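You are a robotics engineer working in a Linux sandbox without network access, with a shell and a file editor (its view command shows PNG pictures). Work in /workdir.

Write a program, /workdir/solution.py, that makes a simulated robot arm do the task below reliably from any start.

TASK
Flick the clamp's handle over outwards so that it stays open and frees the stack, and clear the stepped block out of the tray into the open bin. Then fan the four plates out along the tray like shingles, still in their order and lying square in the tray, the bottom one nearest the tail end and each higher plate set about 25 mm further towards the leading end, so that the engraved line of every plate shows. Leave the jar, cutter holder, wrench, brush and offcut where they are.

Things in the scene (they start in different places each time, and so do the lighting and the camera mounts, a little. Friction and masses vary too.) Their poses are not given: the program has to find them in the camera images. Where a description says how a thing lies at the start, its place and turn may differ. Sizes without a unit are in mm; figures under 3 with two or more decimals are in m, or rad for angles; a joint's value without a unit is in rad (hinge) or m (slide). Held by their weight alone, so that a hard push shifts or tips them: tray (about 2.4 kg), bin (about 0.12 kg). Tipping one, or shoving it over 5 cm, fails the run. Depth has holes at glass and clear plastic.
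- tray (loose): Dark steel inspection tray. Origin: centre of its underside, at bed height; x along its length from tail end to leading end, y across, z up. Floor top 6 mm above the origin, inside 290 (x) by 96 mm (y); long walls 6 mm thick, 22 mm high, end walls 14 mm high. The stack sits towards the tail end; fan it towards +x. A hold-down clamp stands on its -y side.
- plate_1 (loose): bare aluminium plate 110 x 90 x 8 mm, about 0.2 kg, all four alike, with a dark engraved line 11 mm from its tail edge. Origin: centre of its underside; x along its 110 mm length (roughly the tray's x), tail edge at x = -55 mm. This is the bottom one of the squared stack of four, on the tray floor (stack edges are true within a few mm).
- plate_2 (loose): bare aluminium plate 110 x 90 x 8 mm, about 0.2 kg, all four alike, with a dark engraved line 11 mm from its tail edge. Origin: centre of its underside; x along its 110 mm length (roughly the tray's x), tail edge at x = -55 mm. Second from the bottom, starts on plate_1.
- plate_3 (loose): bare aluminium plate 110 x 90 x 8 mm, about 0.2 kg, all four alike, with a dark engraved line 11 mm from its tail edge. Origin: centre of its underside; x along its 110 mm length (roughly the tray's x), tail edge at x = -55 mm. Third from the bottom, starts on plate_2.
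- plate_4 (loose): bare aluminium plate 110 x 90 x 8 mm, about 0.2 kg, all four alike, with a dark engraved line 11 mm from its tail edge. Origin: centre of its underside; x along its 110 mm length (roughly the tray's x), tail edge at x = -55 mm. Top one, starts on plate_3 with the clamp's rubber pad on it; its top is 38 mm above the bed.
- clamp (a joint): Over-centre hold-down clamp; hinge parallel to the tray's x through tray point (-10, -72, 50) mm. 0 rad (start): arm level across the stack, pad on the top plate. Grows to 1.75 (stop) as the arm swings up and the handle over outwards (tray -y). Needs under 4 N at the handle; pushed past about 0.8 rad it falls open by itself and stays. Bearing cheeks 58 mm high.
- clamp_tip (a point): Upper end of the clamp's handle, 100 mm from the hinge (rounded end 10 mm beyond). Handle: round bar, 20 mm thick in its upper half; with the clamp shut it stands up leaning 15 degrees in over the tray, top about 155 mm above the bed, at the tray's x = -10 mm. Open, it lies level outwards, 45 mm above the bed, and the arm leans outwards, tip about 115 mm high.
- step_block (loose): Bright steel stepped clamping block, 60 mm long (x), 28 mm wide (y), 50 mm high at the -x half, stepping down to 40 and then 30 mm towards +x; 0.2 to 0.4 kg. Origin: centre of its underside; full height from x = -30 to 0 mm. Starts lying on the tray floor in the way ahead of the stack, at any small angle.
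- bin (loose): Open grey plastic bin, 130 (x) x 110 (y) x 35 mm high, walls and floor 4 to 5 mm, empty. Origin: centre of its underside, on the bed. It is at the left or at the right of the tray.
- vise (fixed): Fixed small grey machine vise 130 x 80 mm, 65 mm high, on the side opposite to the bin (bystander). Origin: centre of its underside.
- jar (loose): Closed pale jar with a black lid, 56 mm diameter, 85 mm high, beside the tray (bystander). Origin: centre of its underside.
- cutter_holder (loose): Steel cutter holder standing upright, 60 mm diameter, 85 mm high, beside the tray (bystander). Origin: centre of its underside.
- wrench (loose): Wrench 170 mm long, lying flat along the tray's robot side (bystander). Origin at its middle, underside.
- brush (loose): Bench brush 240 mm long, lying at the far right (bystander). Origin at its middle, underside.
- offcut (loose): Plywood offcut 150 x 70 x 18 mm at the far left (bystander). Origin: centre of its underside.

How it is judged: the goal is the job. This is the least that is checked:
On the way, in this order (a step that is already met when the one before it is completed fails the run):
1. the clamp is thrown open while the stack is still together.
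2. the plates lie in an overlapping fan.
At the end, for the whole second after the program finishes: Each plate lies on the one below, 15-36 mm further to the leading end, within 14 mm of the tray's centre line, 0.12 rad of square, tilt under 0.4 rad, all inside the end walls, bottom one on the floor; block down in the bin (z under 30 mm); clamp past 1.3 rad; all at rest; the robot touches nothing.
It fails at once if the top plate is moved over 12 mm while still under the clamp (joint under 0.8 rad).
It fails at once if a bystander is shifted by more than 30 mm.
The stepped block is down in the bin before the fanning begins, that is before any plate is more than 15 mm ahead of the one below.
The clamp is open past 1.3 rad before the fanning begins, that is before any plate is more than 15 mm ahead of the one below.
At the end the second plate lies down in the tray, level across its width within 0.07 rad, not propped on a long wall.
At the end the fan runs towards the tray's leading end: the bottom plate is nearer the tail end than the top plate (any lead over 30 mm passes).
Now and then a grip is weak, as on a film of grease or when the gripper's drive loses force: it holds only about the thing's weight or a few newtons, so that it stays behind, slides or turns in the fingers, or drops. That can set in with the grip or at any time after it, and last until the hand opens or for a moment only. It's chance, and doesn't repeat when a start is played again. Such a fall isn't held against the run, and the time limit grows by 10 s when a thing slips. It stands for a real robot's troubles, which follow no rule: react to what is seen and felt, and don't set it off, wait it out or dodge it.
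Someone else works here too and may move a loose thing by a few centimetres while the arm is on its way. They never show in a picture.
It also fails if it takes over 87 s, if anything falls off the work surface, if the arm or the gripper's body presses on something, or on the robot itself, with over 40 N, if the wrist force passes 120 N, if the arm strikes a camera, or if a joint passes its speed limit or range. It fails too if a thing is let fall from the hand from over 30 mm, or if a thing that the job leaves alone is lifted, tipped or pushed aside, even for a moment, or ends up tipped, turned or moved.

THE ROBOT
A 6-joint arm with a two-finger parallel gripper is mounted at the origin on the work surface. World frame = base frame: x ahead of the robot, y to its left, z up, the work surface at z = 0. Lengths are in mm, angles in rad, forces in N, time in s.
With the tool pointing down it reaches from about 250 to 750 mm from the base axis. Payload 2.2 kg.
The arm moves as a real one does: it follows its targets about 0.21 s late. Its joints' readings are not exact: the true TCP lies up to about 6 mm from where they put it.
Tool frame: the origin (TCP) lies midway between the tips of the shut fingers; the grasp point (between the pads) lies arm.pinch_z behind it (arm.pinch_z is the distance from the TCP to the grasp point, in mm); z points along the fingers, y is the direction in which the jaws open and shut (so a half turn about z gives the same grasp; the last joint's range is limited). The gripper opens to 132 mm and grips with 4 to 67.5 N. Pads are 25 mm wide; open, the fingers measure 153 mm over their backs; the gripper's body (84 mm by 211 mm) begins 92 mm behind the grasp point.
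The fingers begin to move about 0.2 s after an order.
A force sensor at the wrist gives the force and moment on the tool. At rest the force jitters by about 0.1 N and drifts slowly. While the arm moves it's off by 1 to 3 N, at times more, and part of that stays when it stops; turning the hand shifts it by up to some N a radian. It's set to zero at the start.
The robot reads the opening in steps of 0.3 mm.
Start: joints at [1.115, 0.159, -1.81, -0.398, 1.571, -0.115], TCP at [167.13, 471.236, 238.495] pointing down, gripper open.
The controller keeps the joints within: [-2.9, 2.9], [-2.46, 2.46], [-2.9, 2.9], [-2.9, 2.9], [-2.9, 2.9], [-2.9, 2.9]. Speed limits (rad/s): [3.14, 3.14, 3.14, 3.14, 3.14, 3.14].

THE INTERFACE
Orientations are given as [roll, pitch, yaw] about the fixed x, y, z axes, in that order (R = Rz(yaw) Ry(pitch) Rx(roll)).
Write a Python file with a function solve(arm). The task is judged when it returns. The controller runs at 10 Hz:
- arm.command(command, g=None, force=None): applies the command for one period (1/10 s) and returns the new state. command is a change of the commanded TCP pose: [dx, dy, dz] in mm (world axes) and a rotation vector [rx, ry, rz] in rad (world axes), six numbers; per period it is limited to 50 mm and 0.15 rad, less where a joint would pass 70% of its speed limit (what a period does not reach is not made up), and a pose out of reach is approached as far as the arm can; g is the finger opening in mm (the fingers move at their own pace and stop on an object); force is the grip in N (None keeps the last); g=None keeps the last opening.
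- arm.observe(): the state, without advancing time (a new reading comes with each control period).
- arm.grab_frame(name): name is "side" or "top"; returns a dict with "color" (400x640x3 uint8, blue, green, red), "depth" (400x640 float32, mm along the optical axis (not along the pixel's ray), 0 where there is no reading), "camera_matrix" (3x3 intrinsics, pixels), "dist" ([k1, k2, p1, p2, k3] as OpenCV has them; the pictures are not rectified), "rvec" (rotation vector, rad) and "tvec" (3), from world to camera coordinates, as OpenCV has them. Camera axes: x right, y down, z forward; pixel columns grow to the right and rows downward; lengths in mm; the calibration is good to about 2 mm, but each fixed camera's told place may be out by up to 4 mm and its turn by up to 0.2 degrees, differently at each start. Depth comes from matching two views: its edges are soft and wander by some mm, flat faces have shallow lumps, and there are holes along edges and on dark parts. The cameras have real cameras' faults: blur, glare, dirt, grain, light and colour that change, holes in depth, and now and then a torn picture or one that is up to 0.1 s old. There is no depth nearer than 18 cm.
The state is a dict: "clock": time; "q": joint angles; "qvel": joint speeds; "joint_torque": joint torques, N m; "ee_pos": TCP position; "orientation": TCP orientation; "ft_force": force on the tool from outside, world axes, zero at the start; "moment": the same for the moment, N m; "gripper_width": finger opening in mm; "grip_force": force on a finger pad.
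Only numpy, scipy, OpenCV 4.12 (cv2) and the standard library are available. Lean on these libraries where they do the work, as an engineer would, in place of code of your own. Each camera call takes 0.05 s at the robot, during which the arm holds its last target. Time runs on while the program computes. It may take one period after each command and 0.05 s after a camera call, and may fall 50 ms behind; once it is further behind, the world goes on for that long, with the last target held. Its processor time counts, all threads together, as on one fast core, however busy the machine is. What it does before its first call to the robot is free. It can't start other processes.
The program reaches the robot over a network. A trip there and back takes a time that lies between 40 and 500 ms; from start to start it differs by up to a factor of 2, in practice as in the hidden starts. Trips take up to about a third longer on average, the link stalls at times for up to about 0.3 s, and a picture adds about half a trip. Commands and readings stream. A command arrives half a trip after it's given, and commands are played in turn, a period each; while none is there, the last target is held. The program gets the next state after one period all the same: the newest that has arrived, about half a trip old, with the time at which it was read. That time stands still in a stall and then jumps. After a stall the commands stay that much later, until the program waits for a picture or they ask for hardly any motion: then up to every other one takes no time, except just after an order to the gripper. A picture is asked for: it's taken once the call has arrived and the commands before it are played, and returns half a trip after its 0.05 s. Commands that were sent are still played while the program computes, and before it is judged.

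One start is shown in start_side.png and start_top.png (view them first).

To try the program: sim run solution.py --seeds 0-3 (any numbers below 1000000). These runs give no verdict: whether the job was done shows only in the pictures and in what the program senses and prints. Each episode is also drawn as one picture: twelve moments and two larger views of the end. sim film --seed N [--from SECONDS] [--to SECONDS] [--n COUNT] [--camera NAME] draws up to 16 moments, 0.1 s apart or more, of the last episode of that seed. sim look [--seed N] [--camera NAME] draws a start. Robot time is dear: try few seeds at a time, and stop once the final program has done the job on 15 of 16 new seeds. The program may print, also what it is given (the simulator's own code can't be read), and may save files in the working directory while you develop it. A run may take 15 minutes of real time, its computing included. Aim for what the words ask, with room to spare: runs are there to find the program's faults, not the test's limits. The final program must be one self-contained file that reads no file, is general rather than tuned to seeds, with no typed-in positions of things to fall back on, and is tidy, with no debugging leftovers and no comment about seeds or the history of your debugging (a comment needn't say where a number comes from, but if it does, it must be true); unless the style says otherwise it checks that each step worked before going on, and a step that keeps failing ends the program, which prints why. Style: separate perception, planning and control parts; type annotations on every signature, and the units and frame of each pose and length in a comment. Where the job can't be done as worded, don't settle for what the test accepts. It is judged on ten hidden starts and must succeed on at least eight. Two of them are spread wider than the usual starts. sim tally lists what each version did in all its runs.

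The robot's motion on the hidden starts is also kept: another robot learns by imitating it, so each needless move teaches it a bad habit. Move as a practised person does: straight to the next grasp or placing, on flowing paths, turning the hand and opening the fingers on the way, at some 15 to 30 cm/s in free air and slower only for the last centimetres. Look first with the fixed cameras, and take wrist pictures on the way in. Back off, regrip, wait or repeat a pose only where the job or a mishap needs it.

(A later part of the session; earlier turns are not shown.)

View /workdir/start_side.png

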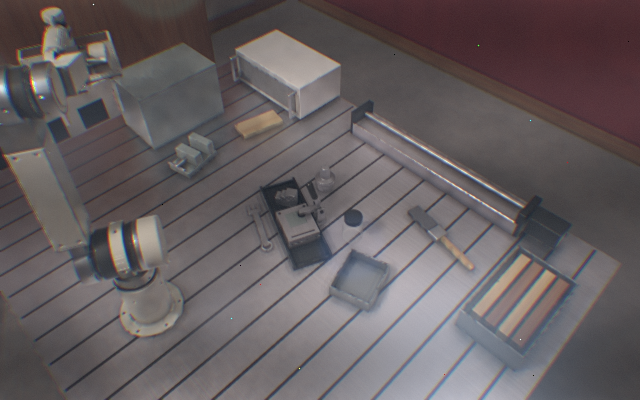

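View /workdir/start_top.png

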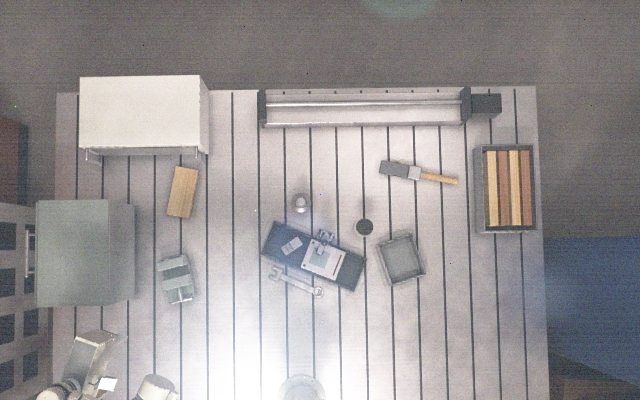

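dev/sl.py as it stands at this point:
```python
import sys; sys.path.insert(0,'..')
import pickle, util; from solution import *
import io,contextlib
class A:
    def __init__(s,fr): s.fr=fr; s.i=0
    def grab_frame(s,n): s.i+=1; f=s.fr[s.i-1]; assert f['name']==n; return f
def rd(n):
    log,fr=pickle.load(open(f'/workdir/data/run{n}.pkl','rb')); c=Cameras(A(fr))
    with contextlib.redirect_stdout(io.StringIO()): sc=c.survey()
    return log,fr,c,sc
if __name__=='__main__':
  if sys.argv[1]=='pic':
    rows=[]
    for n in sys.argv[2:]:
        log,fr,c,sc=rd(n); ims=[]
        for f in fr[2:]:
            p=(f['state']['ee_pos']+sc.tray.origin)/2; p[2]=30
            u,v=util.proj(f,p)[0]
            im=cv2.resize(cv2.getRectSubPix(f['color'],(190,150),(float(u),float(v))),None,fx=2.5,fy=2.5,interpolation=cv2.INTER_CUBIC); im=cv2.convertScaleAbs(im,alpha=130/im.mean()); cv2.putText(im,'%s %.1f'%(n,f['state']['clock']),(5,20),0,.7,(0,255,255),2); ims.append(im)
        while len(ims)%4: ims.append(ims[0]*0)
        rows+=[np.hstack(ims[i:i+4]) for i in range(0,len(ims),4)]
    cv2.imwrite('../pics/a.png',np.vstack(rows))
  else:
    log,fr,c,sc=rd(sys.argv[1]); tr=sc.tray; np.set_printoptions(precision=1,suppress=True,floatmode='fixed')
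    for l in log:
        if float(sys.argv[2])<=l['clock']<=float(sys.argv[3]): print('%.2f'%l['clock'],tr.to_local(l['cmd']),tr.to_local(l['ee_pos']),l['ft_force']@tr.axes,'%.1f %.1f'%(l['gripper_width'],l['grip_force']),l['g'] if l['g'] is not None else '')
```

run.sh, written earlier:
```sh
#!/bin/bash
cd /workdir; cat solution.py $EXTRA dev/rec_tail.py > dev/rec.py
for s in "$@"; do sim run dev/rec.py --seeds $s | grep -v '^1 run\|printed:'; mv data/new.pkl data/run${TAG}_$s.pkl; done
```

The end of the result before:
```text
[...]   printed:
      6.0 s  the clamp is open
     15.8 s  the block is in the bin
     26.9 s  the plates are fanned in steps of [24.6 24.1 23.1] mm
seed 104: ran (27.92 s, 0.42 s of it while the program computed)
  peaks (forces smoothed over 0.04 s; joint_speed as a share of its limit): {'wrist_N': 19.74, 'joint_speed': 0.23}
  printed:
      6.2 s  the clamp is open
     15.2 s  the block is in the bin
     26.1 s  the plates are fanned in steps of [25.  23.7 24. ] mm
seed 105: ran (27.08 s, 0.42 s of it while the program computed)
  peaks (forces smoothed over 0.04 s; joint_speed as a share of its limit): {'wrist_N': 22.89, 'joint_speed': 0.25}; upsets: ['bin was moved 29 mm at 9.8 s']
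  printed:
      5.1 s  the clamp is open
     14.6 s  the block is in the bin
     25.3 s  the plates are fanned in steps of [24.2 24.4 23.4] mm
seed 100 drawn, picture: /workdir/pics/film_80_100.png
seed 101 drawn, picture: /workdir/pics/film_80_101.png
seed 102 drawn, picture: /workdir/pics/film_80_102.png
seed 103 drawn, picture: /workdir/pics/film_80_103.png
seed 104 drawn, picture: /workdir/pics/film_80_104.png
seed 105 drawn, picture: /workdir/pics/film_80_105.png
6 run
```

```bash
cd /workdir; grep -E "^(def|class) |^    def " solution.py | sed 's/(.*//' | sort | uniq -d; cat > dev/ends.py <<'E'
import sys,glob,cv2,numpy as np
ims=[]
for s in sys.argv[1:]:
    f=sorted(glob.glob(f'/workdir/pics/film_*_{s}.png'),key=lambda p:int(p.split('_')[1]))[-1]; im=cv2.imread(f)
    a=cv2.resize(im[675+145:675+365,120:480],None,fx=1.8,fy=1.8,interpolation=cv2.INTER_CUBIC); cv2.putText(a,s,(5,22),0,.8,(0,255,255),2); ims.append(a)
while len(ims)%3: ims.append(ims[0]*0)
cv2.imwrite('/workdir/pics/a.png',np.vstack([np.hstack(ims[i:i+3]) for i in range(0,len(ims),3)]))
E
python3 dev/ends.py 100 101 102 103 104 105; sim film --seed 100 --from 2.6 --to 5.6 --n 16
```

View /workdir/pics/a.png

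```text
    def __init__
picture: /workdir/pics/part_0_100.png
```

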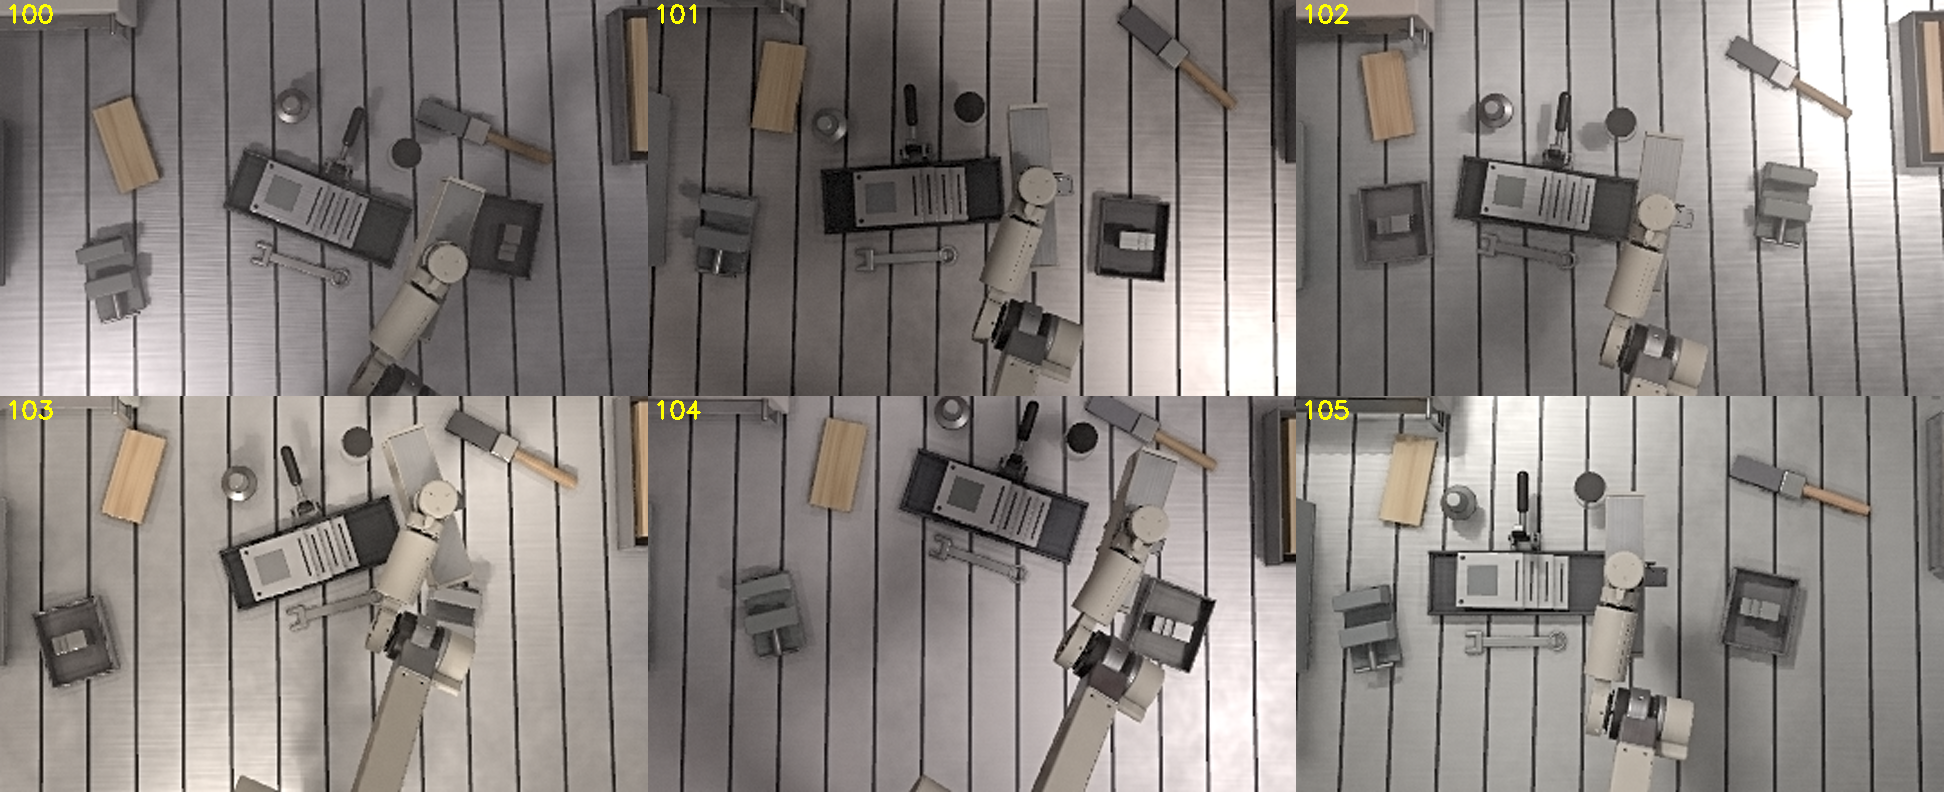

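```bash
cd /workdir; sim run solution.py --seeds 106-110 | grep -v "drawn\|printed:"; sim run solution.py --seeds 111-115 | grep -v "drawn\|printed:"; python3 dev/ends.py $(seq 106 115); cd dev; python3 - <<'E'
from sl import *
ims=[]
for n in ['_0','_2','_3','_4','_7','_9','_15','d_10','d_11']:
    log,fr,c,sc=rd(n); a=fr[0]['color']; b=[f for f in fr if f['name']=='top'][-1]['color']
    g=[cv2.equalizeHist(cv2.cvtColor(x[140:330,140:480],6)) for x in (a,b)]
    ims.append(cv2.resize(np.dstack([g[0],g[0],g[1]]),None,fx=1.8,fy=1.8,interpolation=2))
cv2.imwrite('../pics/b.png',np.vstack([np.hstack(ims[i:i+3]) for i in (0,3,6)]))
E
```

View /workdir/pics/a.png

View /workdir/pics/b.png

```text
seed 106: ran (27.75 s, 0.41 s of it while the program computed)
  peaks (forces smoothed over 0.04 s; joint_speed as a share of its limit): {'wrist_N': 17.01, 'joint_speed': 0.26}
      5.9 s  the clamp is open
     15.4 s  the block is in the bin
     26.0 s  the plates are fanned in steps of [24.8 24.1 22.6] mm
seed 107: ran (27.76 s, 0.4 s of it while the program computed)
  peaks (forces smoothed over 0.04 s; joint_speed as a share of its limit): {'wrist_N': 21.21, 'joint_speed': 0.27}
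      5.6 s  the clamp is open
     15.0 s  the block is in the bin
     25.8 s  the plates are fanned in steps of [24.6 24.3 23.3] mm
seed 108: ran (26.82 s, 0.38 s of it while the program computed)
  peaks (forces smoothed over 0.04 s; joint_speed as a share of its limit): {'wrist_N': 18.44, 'joint_speed': 0.25}; upsets: ['bin was moved 27 mm at 9.9 s']
      5.8 s  the clamp is open
     14.5 s  the block is in the bin
     25.1 s  the plates are fanned in steps of [24.8 24.5 23. ] mm
seed 109: ran (27.11 s, 0.39 s of it while the program computed)
  peaks (forces smoothed over 0.04 s; joint_speed as a share of its limit): {'wrist_N': 29.19, 'joint_speed': 0.32}
      5.4 s  the clamp is open
     14.5 s  the block is in the bin
     25.2 s  the plates are fanned in steps of [24.7 24.4 23.7] mm
seed 110: ran (27.13 s, 0.42 s of it while the program computed)
  peaks (forces smoothed over 0.04 s; joint_speed as a share of its limit): {'wrist_N': 19.98, 'joint_speed': 0.25}
      5.5 s  the clamp is open
     14.7 s  the block is in the bin
     25.3 s  the plates are fanned in steps of [24.4 24.8 22.8] mm
5 run
seed 111: ran (27.22 s, 0.45 s of it while the program computed)
  peaks (forces smoothed over 0.04 s; joint_speed as a share of its limit): {'wrist_N': 17.19, 'joint_speed': 0.26}
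      5.7 s  the clamp is open
     14.5 s  the block is in the bin
     25.4 s  the tray is now seen 8 mm away
     25.4 s  the plates are fanned in steps of [24.5 24.5 23.5] mm
seed 112: ran (25.89 s, 0.42 s of it while the program computed)
  peaks (forces smoothed over 0.04 s; joint_speed as a share of its limit): {'wrist_N': 23.07, 'joint_speed': 0.21}
      5.4 s  the clamp is open
     13.4 s  the block is in the bin
     24.1 s  the plates are fanned in steps of [24.8 24.5 23.5] mm
seed 113: ran (27.47 s, 0.42 s of it while the program computed)
  peaks (forces smoothed over 0.04 s; joint_speed as a share of its limit): {'wrist_N': 19.93, 'joint_speed': 0.27}
      5.7 s  the clamp is open
     14.9 s  the block is in the bin
     25.7 s  the plates are fanned in steps of [24.7 24.4 23.2] mm
seed 114: ran (28.67 s, 0.42 s of it while the program computed)
  peaks (forces smoothed over 0.04 s; joint_speed as a share of its limit): {'wrist_N': 17.74, 'joint_speed': 0.38}
      7.2 s  the clamp is open
     15.8 s  the tray is now seen 9 mm away
     15.8 s  the top plate is now seen 9 mm away
     15.8 s  the block is in the bin
     26.7 s  the plates are fanned in steps of [25.2 24.1 23.1] mm
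seed 115: ran (28.57 s, 0.43 s of it while the program computed)
  peaks (forces smoothed over 0.04 s; joint_speed as a share of its limit): {'wrist_N': 15.19, 'joint_speed': 0.27}
      5.9 s  the clamp is open
     15.7 s  the block is in the bin
     26.6 s  the plates are fanned in steps of [25.4 23.9 23.4] mm
5 run
```

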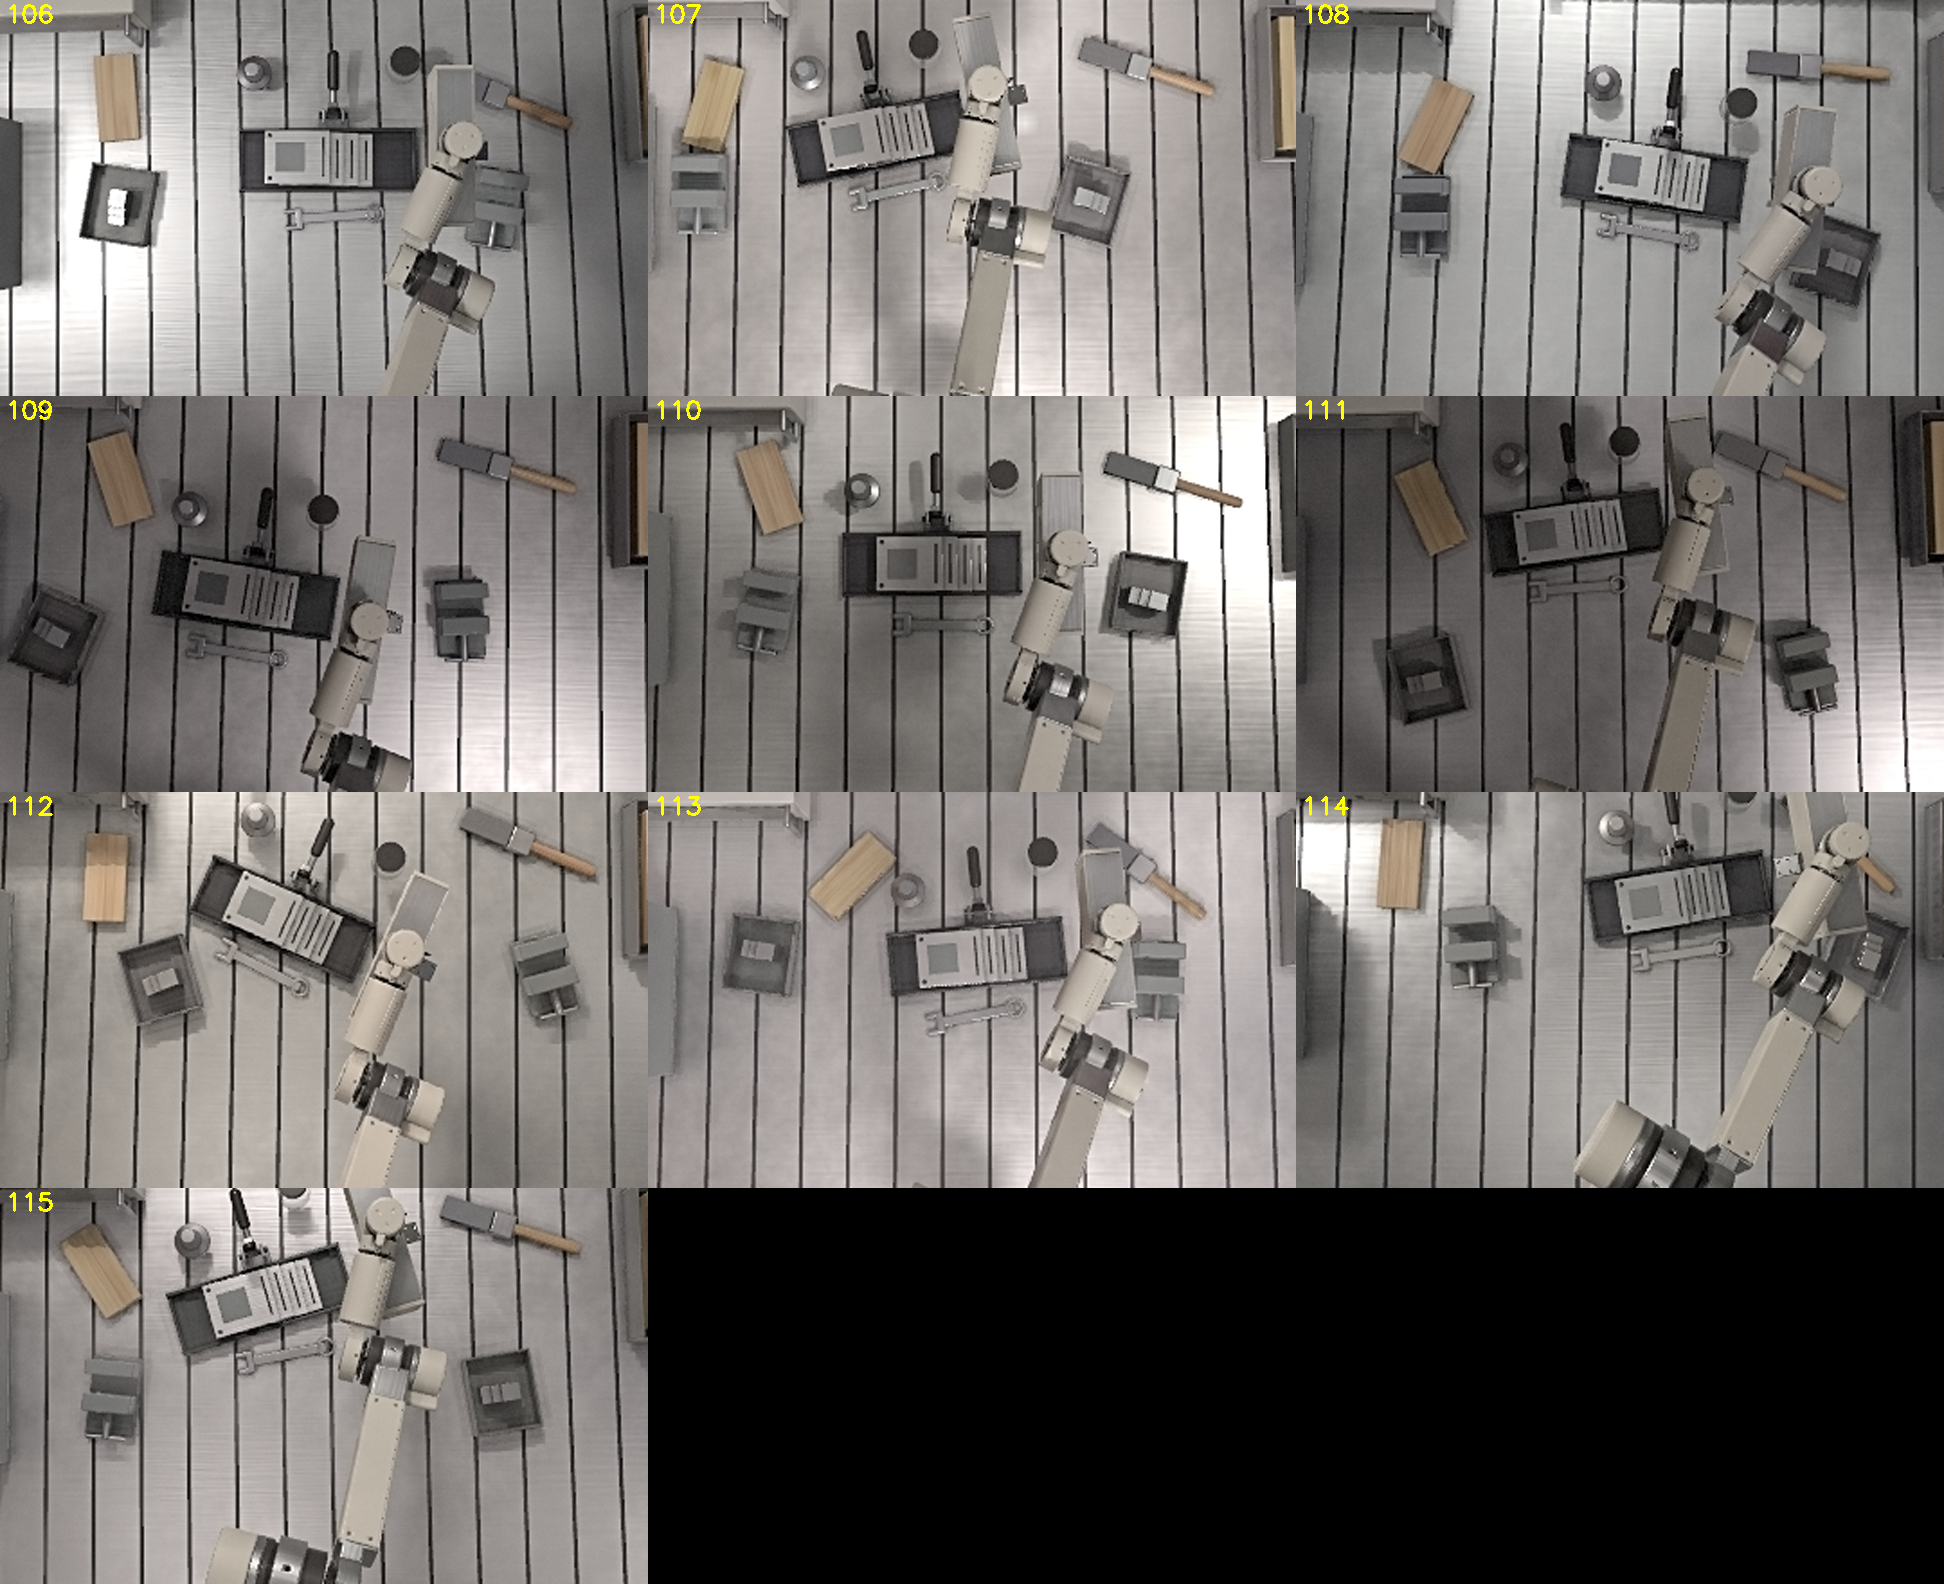

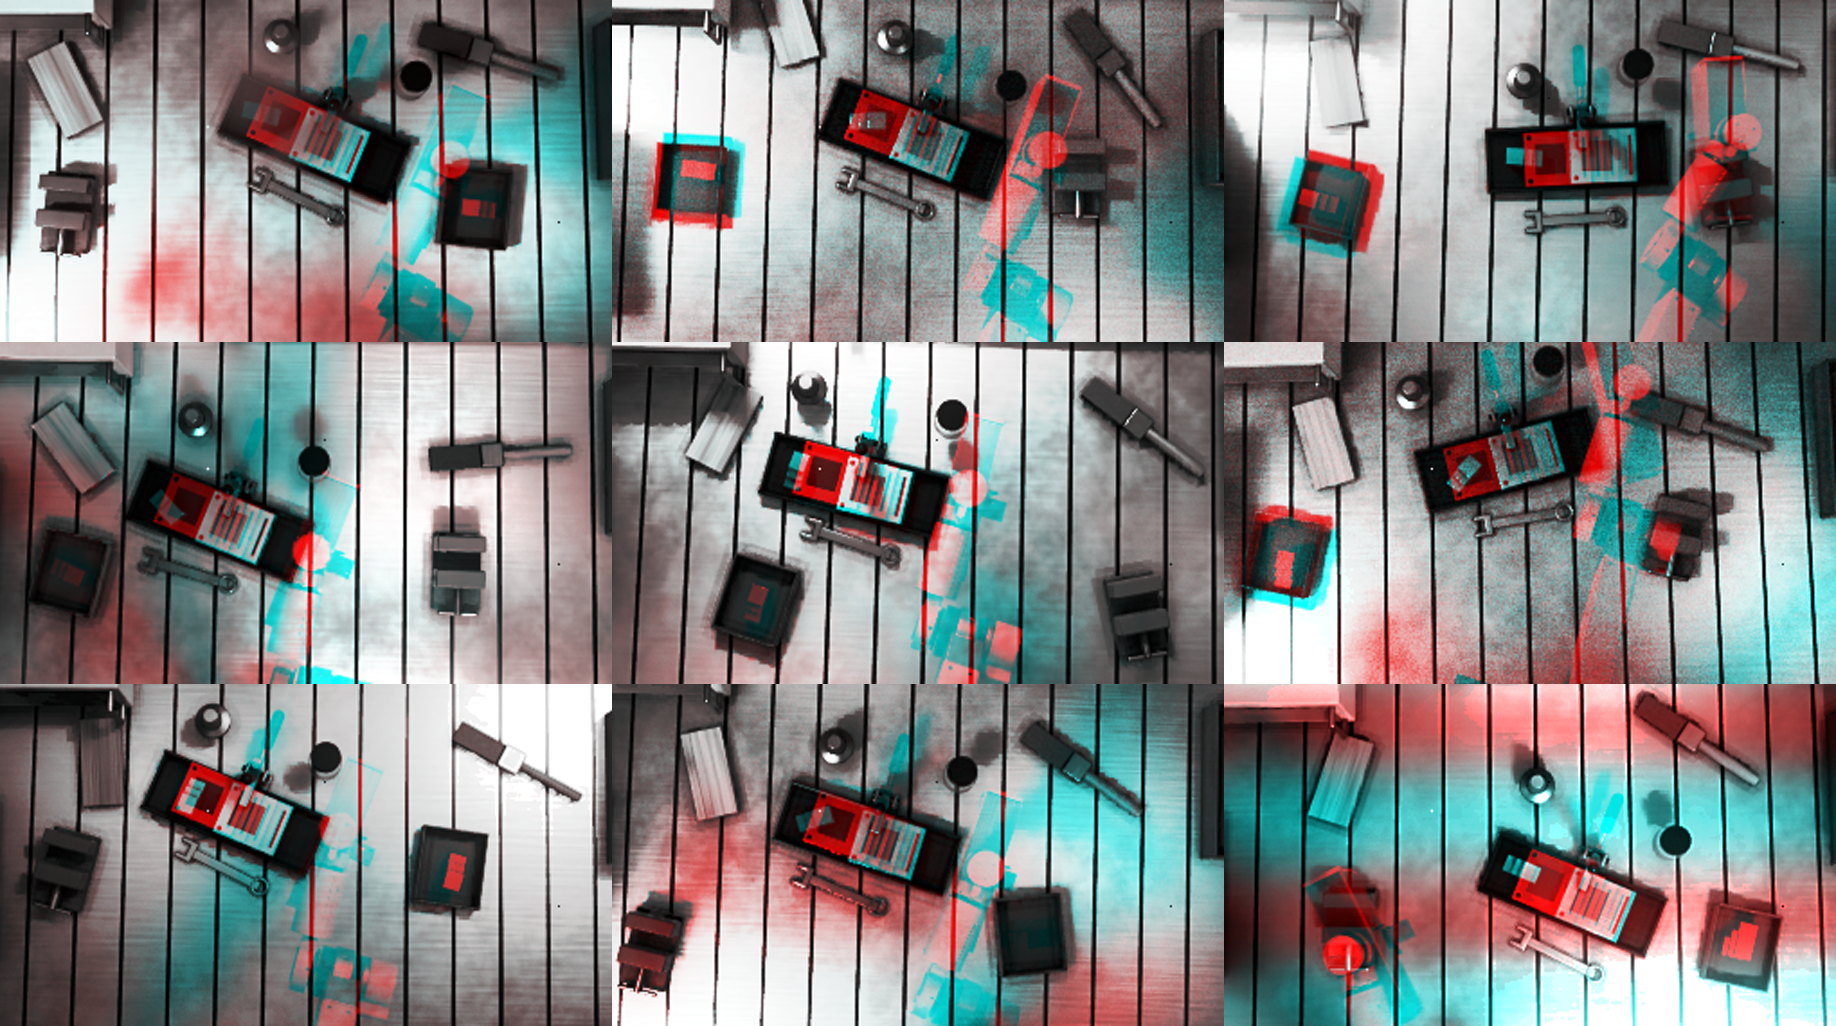

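```bash
cd /workdir; for s in 111 114; do sim film --seed $s --camera top --n 2 --from 0 --to 26.5; done; cat dev/drop.py dev/refan.py > dev/both.py; echo 160 1 > dev/dropcfg; EXTRA=dev/both.py TAG=b dev/run.sh 21; python3 dev/ends.py 21; python3 - <<'E'
import cv2,glob
for s in (111,114): f=sorted(glob.glob(f'/workdir/pics/part_*_{s}.png'))[-1]; print(f,cv2.imread(f).shape)
E
```

View /workdir/pics/a.png

```text
picture: /workdir/pics/part_1_111.png
picture: /workdir/pics/part_2_114.png
seed 21: ran (53.21 s, 1.72 s of it while the program computed)
  peaks (forces smoothed over 0.04 s; joint_speed as a share of its limit): {'wrist_N': 23.29, 'joint_speed': 0.29}
      5.6 s  the clamp is open
     10.5 s  the block is not in the hand
     13.1 s  the block is found on its side
     17.7 s  the block is in the bin
     20.5 s  the fingers touch 7 mm above the floor
     33.0 s  fanning again, as the steps are [17.3 17.1 14.4] mm
     40.5 s  the top plate is now seen 7 mm away
     51.2 s  the plates are fanned in steps of [24.5 24.5 23.4] mm
seed 21 drawn, picture: /workdir/pics/film_91_21.png
/workdir/pics/part_1_111.png (450, 1200, 3)
/workdir/pics/part_2_114.png (450, 1200, 3)
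```

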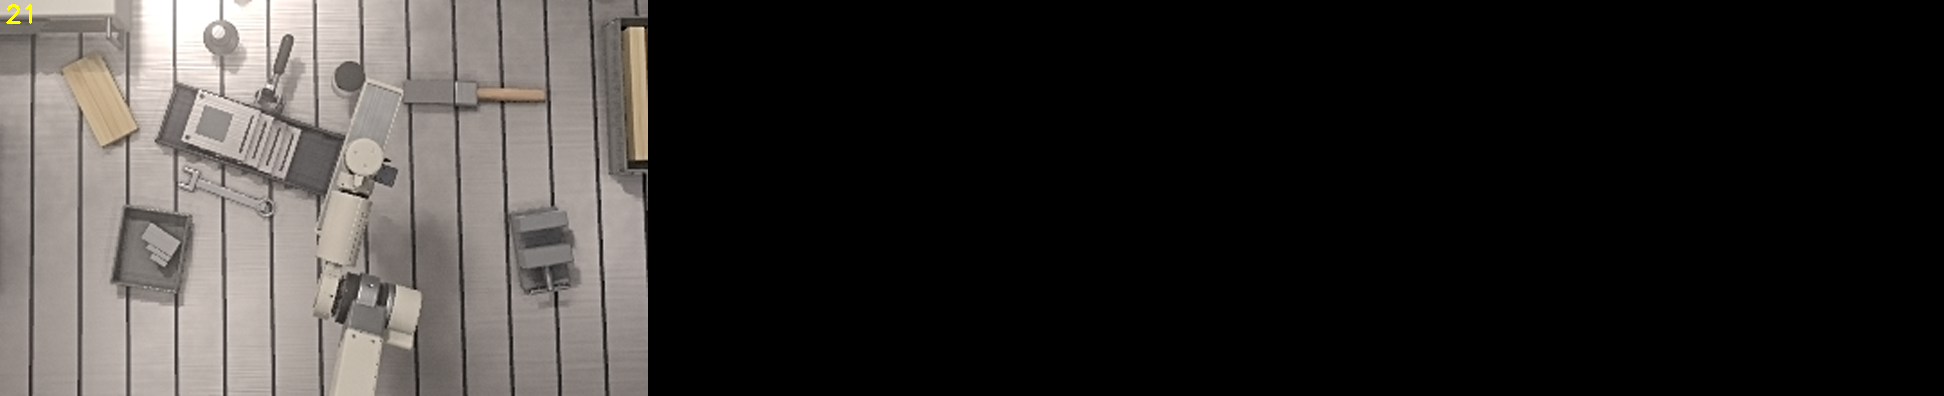

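```bash
cd /workdir; echo 150 0 > dev/dropcfg; EXTRA=dev/drop.py TAG=b dev/run.sh 20; python3 dev/ends.py 20; python3 - <<'E'
import cv2,glob,numpy as np
o=[]
for s in (111,114):
    im=cv2.imread(sorted(glob.glob(f'/workdir/pics/part_*_{s}.png'))[-1],0); a,b=im[140:290,220:430],im[140:290,820:1030]
    o.append(cv2.resize(cv2.normalize(np.dstack([a,a,b]),None,0,255,32),None,fx=4,fy=4,interpolation=2))
e=cv2.imread('/workdir/pics/a.png')[:,:1680]
cv2.imwrite('/workdir/pics/b.png',np.vstack([np.hstack(o),e]))
E
sim tally | tail -8; sed -n '1,175p' solution.py | tail -60
```

View /workdir/pics/b.png

```text
seed 20: stopped at 22.71 s: the program stopped with an error, or used up its computing time (22.71 s, 0.7 s of it while the program computed)
  peaks (forces smoothed over 0.04 s; joint_speed as a share of its limit): {'wrist_N': 3.67, 'joint_speed': 0.28}; upsets: ['bin was moved 26 mm at 17.8 s']
    Traceback (most recent call last):
      File "/workdir/dev/rec.py", line 1306, in solve
        try: _solve(r)
             ~~~~~~^^^
      File "/workdir/dev/rec.py", line 1275, in solve
        job.report(f"the plates are fanned in steps of {fan.steps} mm")
                                                        ^^^^^^^^^
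    AttributeError: 'NoneType' object has no attribute 'steps'
      5.6 s  the clamp is open
      9.0 s  the block is not in the hand
     13.0 s  the block is not in the hand
     22.4 s  the block is in the bin
seed 20 drawn, picture: /workdir/pics/film_92_20.png
version 8, dev/rec.py: 4 runs, on seeds 5,8,12-13; peak wrist force 56 N, highest fall 38 mm, largest shift of a thing to be left alone 0 mm
version 9, dev/rec.py: 3 runs, on seeds 11-12,14; peak wrist force 24 N, highest fall 38 mm, largest shift of a thing to be left alone 0 mm
version 10, dev/cap.py: 30 runs, on seeds 16-45; peak wrist force 0 N, highest fall 0 mm, largest shift of a thing to be left alone 0 mm
version 11, dev/rec.py: 1 runs, on seeds 3; peak wrist force 19 N, highest fall 0 mm, largest shift of a thing to be left alone 0 mm
version 12, dev/rec.py: 2 runs, on seeds 3,28; peak wrist force 29 N, highest fall 0 mm, largest shift of a thing to be left alone 0 mm
version 13, solution.py as it stands: 16 runs, on seeds 100-115; peak wrist force 29 N, highest fall 0 mm, largest shift of a thing to be left alone 0 mm
version 14, dev/rec.py: 1 runs, on seeds 21; peak wrist force 23 N, highest fall 13 mm, largest shift of a thing to be left alone 0 mm
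version 15, dev/rec.py: 1 runs, on seeds 20; peak wrist force 4 N, highest fall 0 mm, largest shift of a thing to be left alone 0 mm
    @property
    def top(self) -> float:
        """Height above the thing's origin, mm."""
        return max(box.high[2] for box in self.boxes)


def walls(half: Sequence[float], thickness: float, end_z: float, side_z: float) -> tuple[Box, ...]:
    """Four dark walls inside the rectangle of +-half, with their heights, mm."""
    x, y = half
    return (Box((-x, -y, 0), (thickness - x, y, end_z), 0.0),
            Box((x - thickness, -y, 0), (x, y, end_z), 0.0),
            Box((-x, -y, 0), (x, thickness - y, side_z), 0.0),
            Box((-x, y - thickness, 0), (x, y, side_z), 0.0))


TRAY_WALLS = walls(TRAY_OUTER, TRAY_OUTER[1] - TRAY_INNER[1], END_WALL_Z, WALL_Z)
BIN_WALLS = walls(BIN_HALF, BIN_WALL, BIN_HEIGHT, BIN_HEIGHT)
CLAMP_CHEEKS = Box((-30, -85, 0), (10, -56, 58), 0.5)  # tray frame
CLAMP_OPEN = (Box((-22, -98, 0), (2, -64, 120), 0.5),  # tray frame: the raised arm
              Box((-20, -182, 0), (0, -98, 55), 0.0))  # and the handle
STACK = Box((-55, -45, 0), (55, 45, STACK_Z), 1.0)  # from the bed, under the top plate's centre
TRAY = Model((Box((-151, -54, 0), (151, 54, 8), 0.0), CLAMP_CHEEKS,
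              Box((-85, -45, 0), (20, 45, STACK_Z), 1.0)), 1.0, 18.0)  # the stack roughly placed
BIN = Model((Box((-65, -55, 0), (65, 55, BIN_WALL), 0.0), *BIN_WALLS), 1.0, 18.0, 0.9)


class Grip(NamedTuple):
    """A way to hold the resting block; x, y and z in mm in the resting block's frame."""

    x: float
    y: float
    z: float  # of the fingertips
    turn: float  # rad from the resting block's y axis to the jaws' axis
    width: float  # mm between the pads


@dataclass(frozen=True)
class Rest:
    """A way the block can lie. Its frame is on the ground under the middle of its outline."""

    name: str
    model: Model
    grips: tuple[Grip, ...]

    @property
    def on_side(self) -> bool:
        return self.model.top == BLOCK_WIDTH


def on_edge(name: str, steps: Sequence[tuple[float, float, float]], grip_z: float) -> Rest:
    """The block with its flat sides upright; steps of its profile as (from x, to x, height), mm."""
    boxes = tuple(Box((a, -BLOCK_WIDTH / 2, 0), (b, BLOCK_WIDTH / 2, z), 1.0) for a, b, z in steps)
    return Rest(name, Model(boxes, 0.0, 9.0, 0.65), (Grip(-3.0, 0.0, grip_z, 0.0, BLOCK_WIDTH),))


def on_side(sign: float) -> Rest:
    """The block on a flat side, with its underside towards sign times y."""
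    boxes = []
    for a, b, height in BLOCK_STEPS:
        low, high = sorted((25.0 * sign, (25.0 - height) * sign))
```

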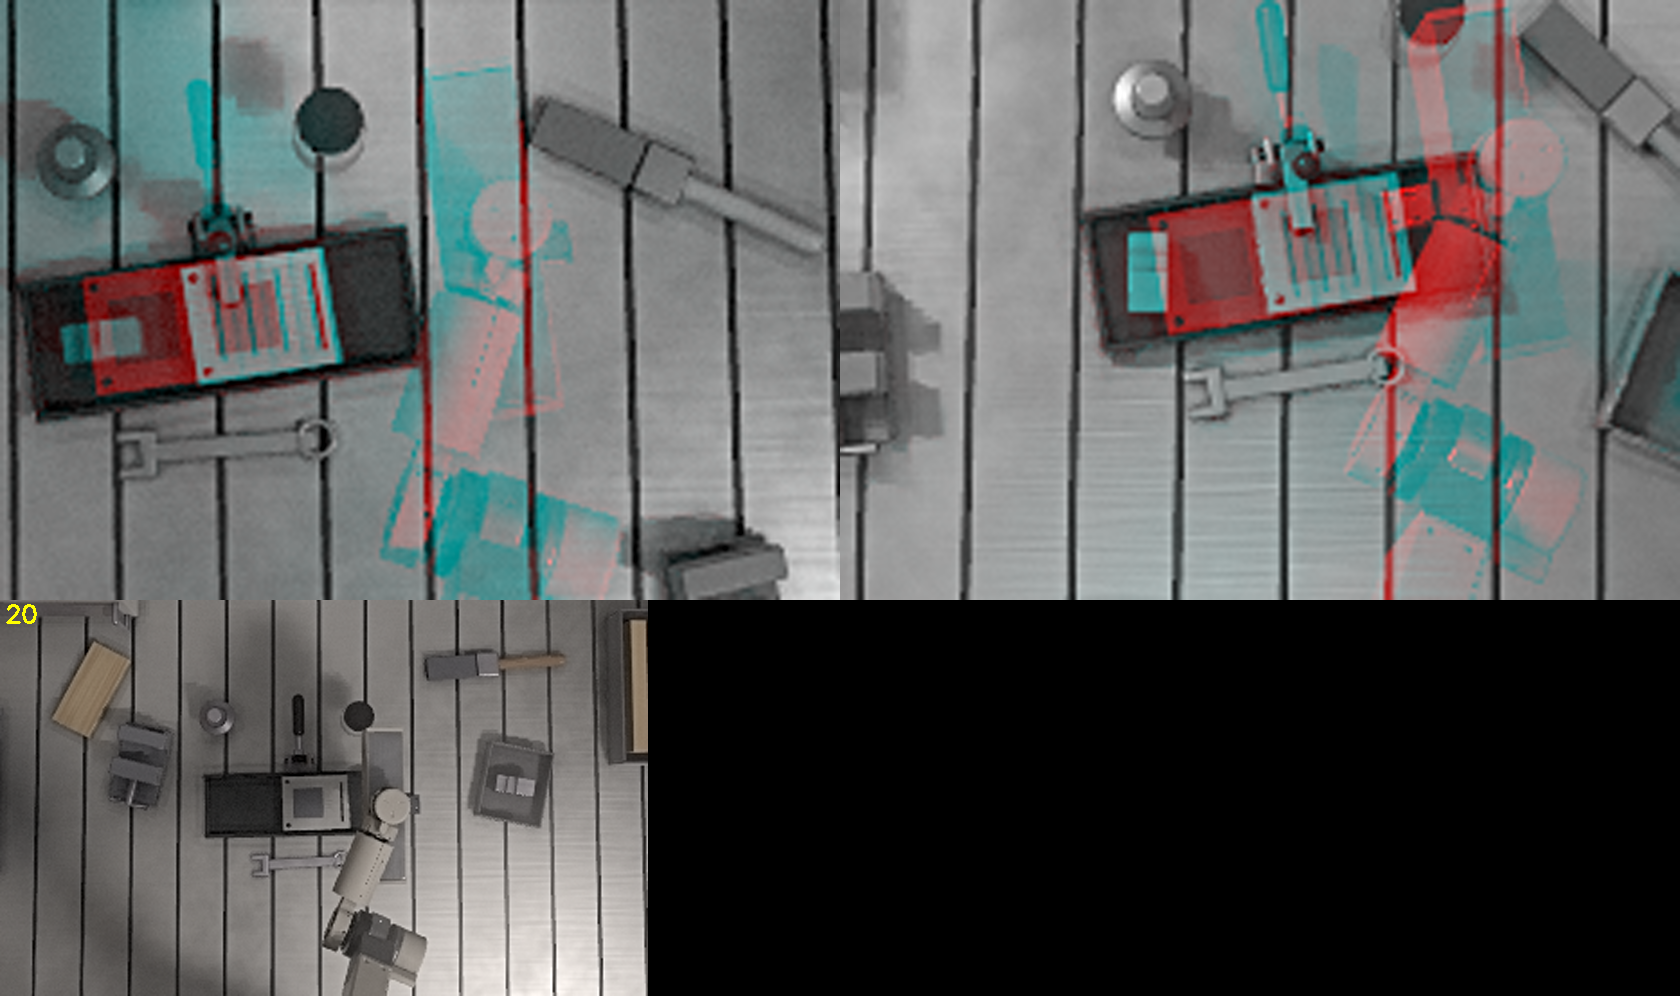

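```bash
cd /workdir; echo -90 1 > dev/dropcfg; EXTRA=dev/drop.py TAG=b dev/run.sh 13; python3 dev/ends.py 13; sim tally | tail -4; grep -nE "seed|debug|open\(|TODO" solution.py
```

View /workdir/pics/a.png

```text
seed 13: ran (41.78 s, 1.76 s of it while the program computed)
  peaks (forces smoothed over 0.04 s; joint_speed as a share of its limit): {'wrist_N': 21.57, 'joint_speed': 0.41}; upsets: ['bin was moved 32 mm at 2.4 s']
      6.0 s  the clamp is open
     11.2 s  the block is not in the hand
     13.5 s  the block is found on its end
     28.8 s  the block is in the bin
     39.8 s  the plates are fanned in steps of [25.  24.  23.7] mm
seed 13 drawn, picture: /workdir/pics/film_93_13.png
version 12, dev/rec.py: 2 runs, on seeds 3,28; peak wrist force 29 N, highest fall 0 mm, largest shift of a thing to be left alone 0 mm
version 13, solution.py as it stands: 16 runs, on seeds 100-115; peak wrist force 29 N, highest fall 0 mm, largest shift of a thing to be left alone 0 mm
version 14, dev/rec.py: 1 runs, on seeds 21; peak wrist force 23 N, highest fall 13 mm, largest shift of a thing to be left alone 0 mm
version 15, dev/rec.py: 2 runs, on seeds 13,20; peak wrist force 22 N, highest fall 11 mm, largest shift of a thing to be left alone 0 mm
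520:def clamp_is_open(view: View, tray: Pose) -> bool:
1047:                if clamp_is_open(view, scene.tray):
1052:            if clamp_is_open(view, scene.tray):
```

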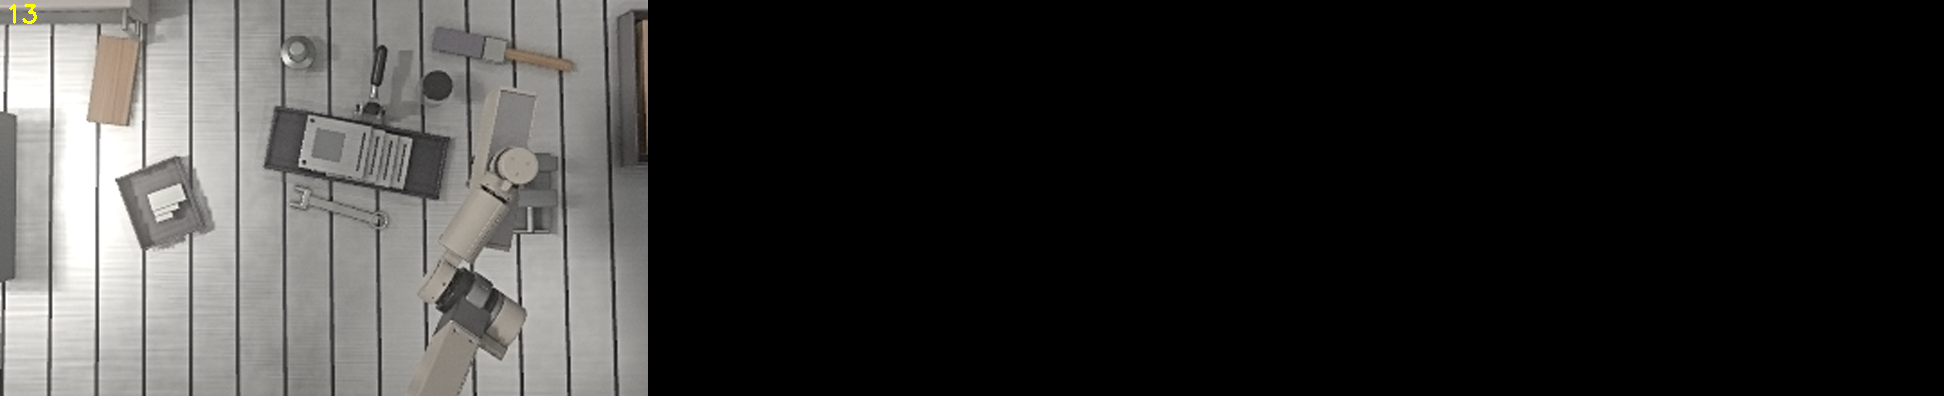

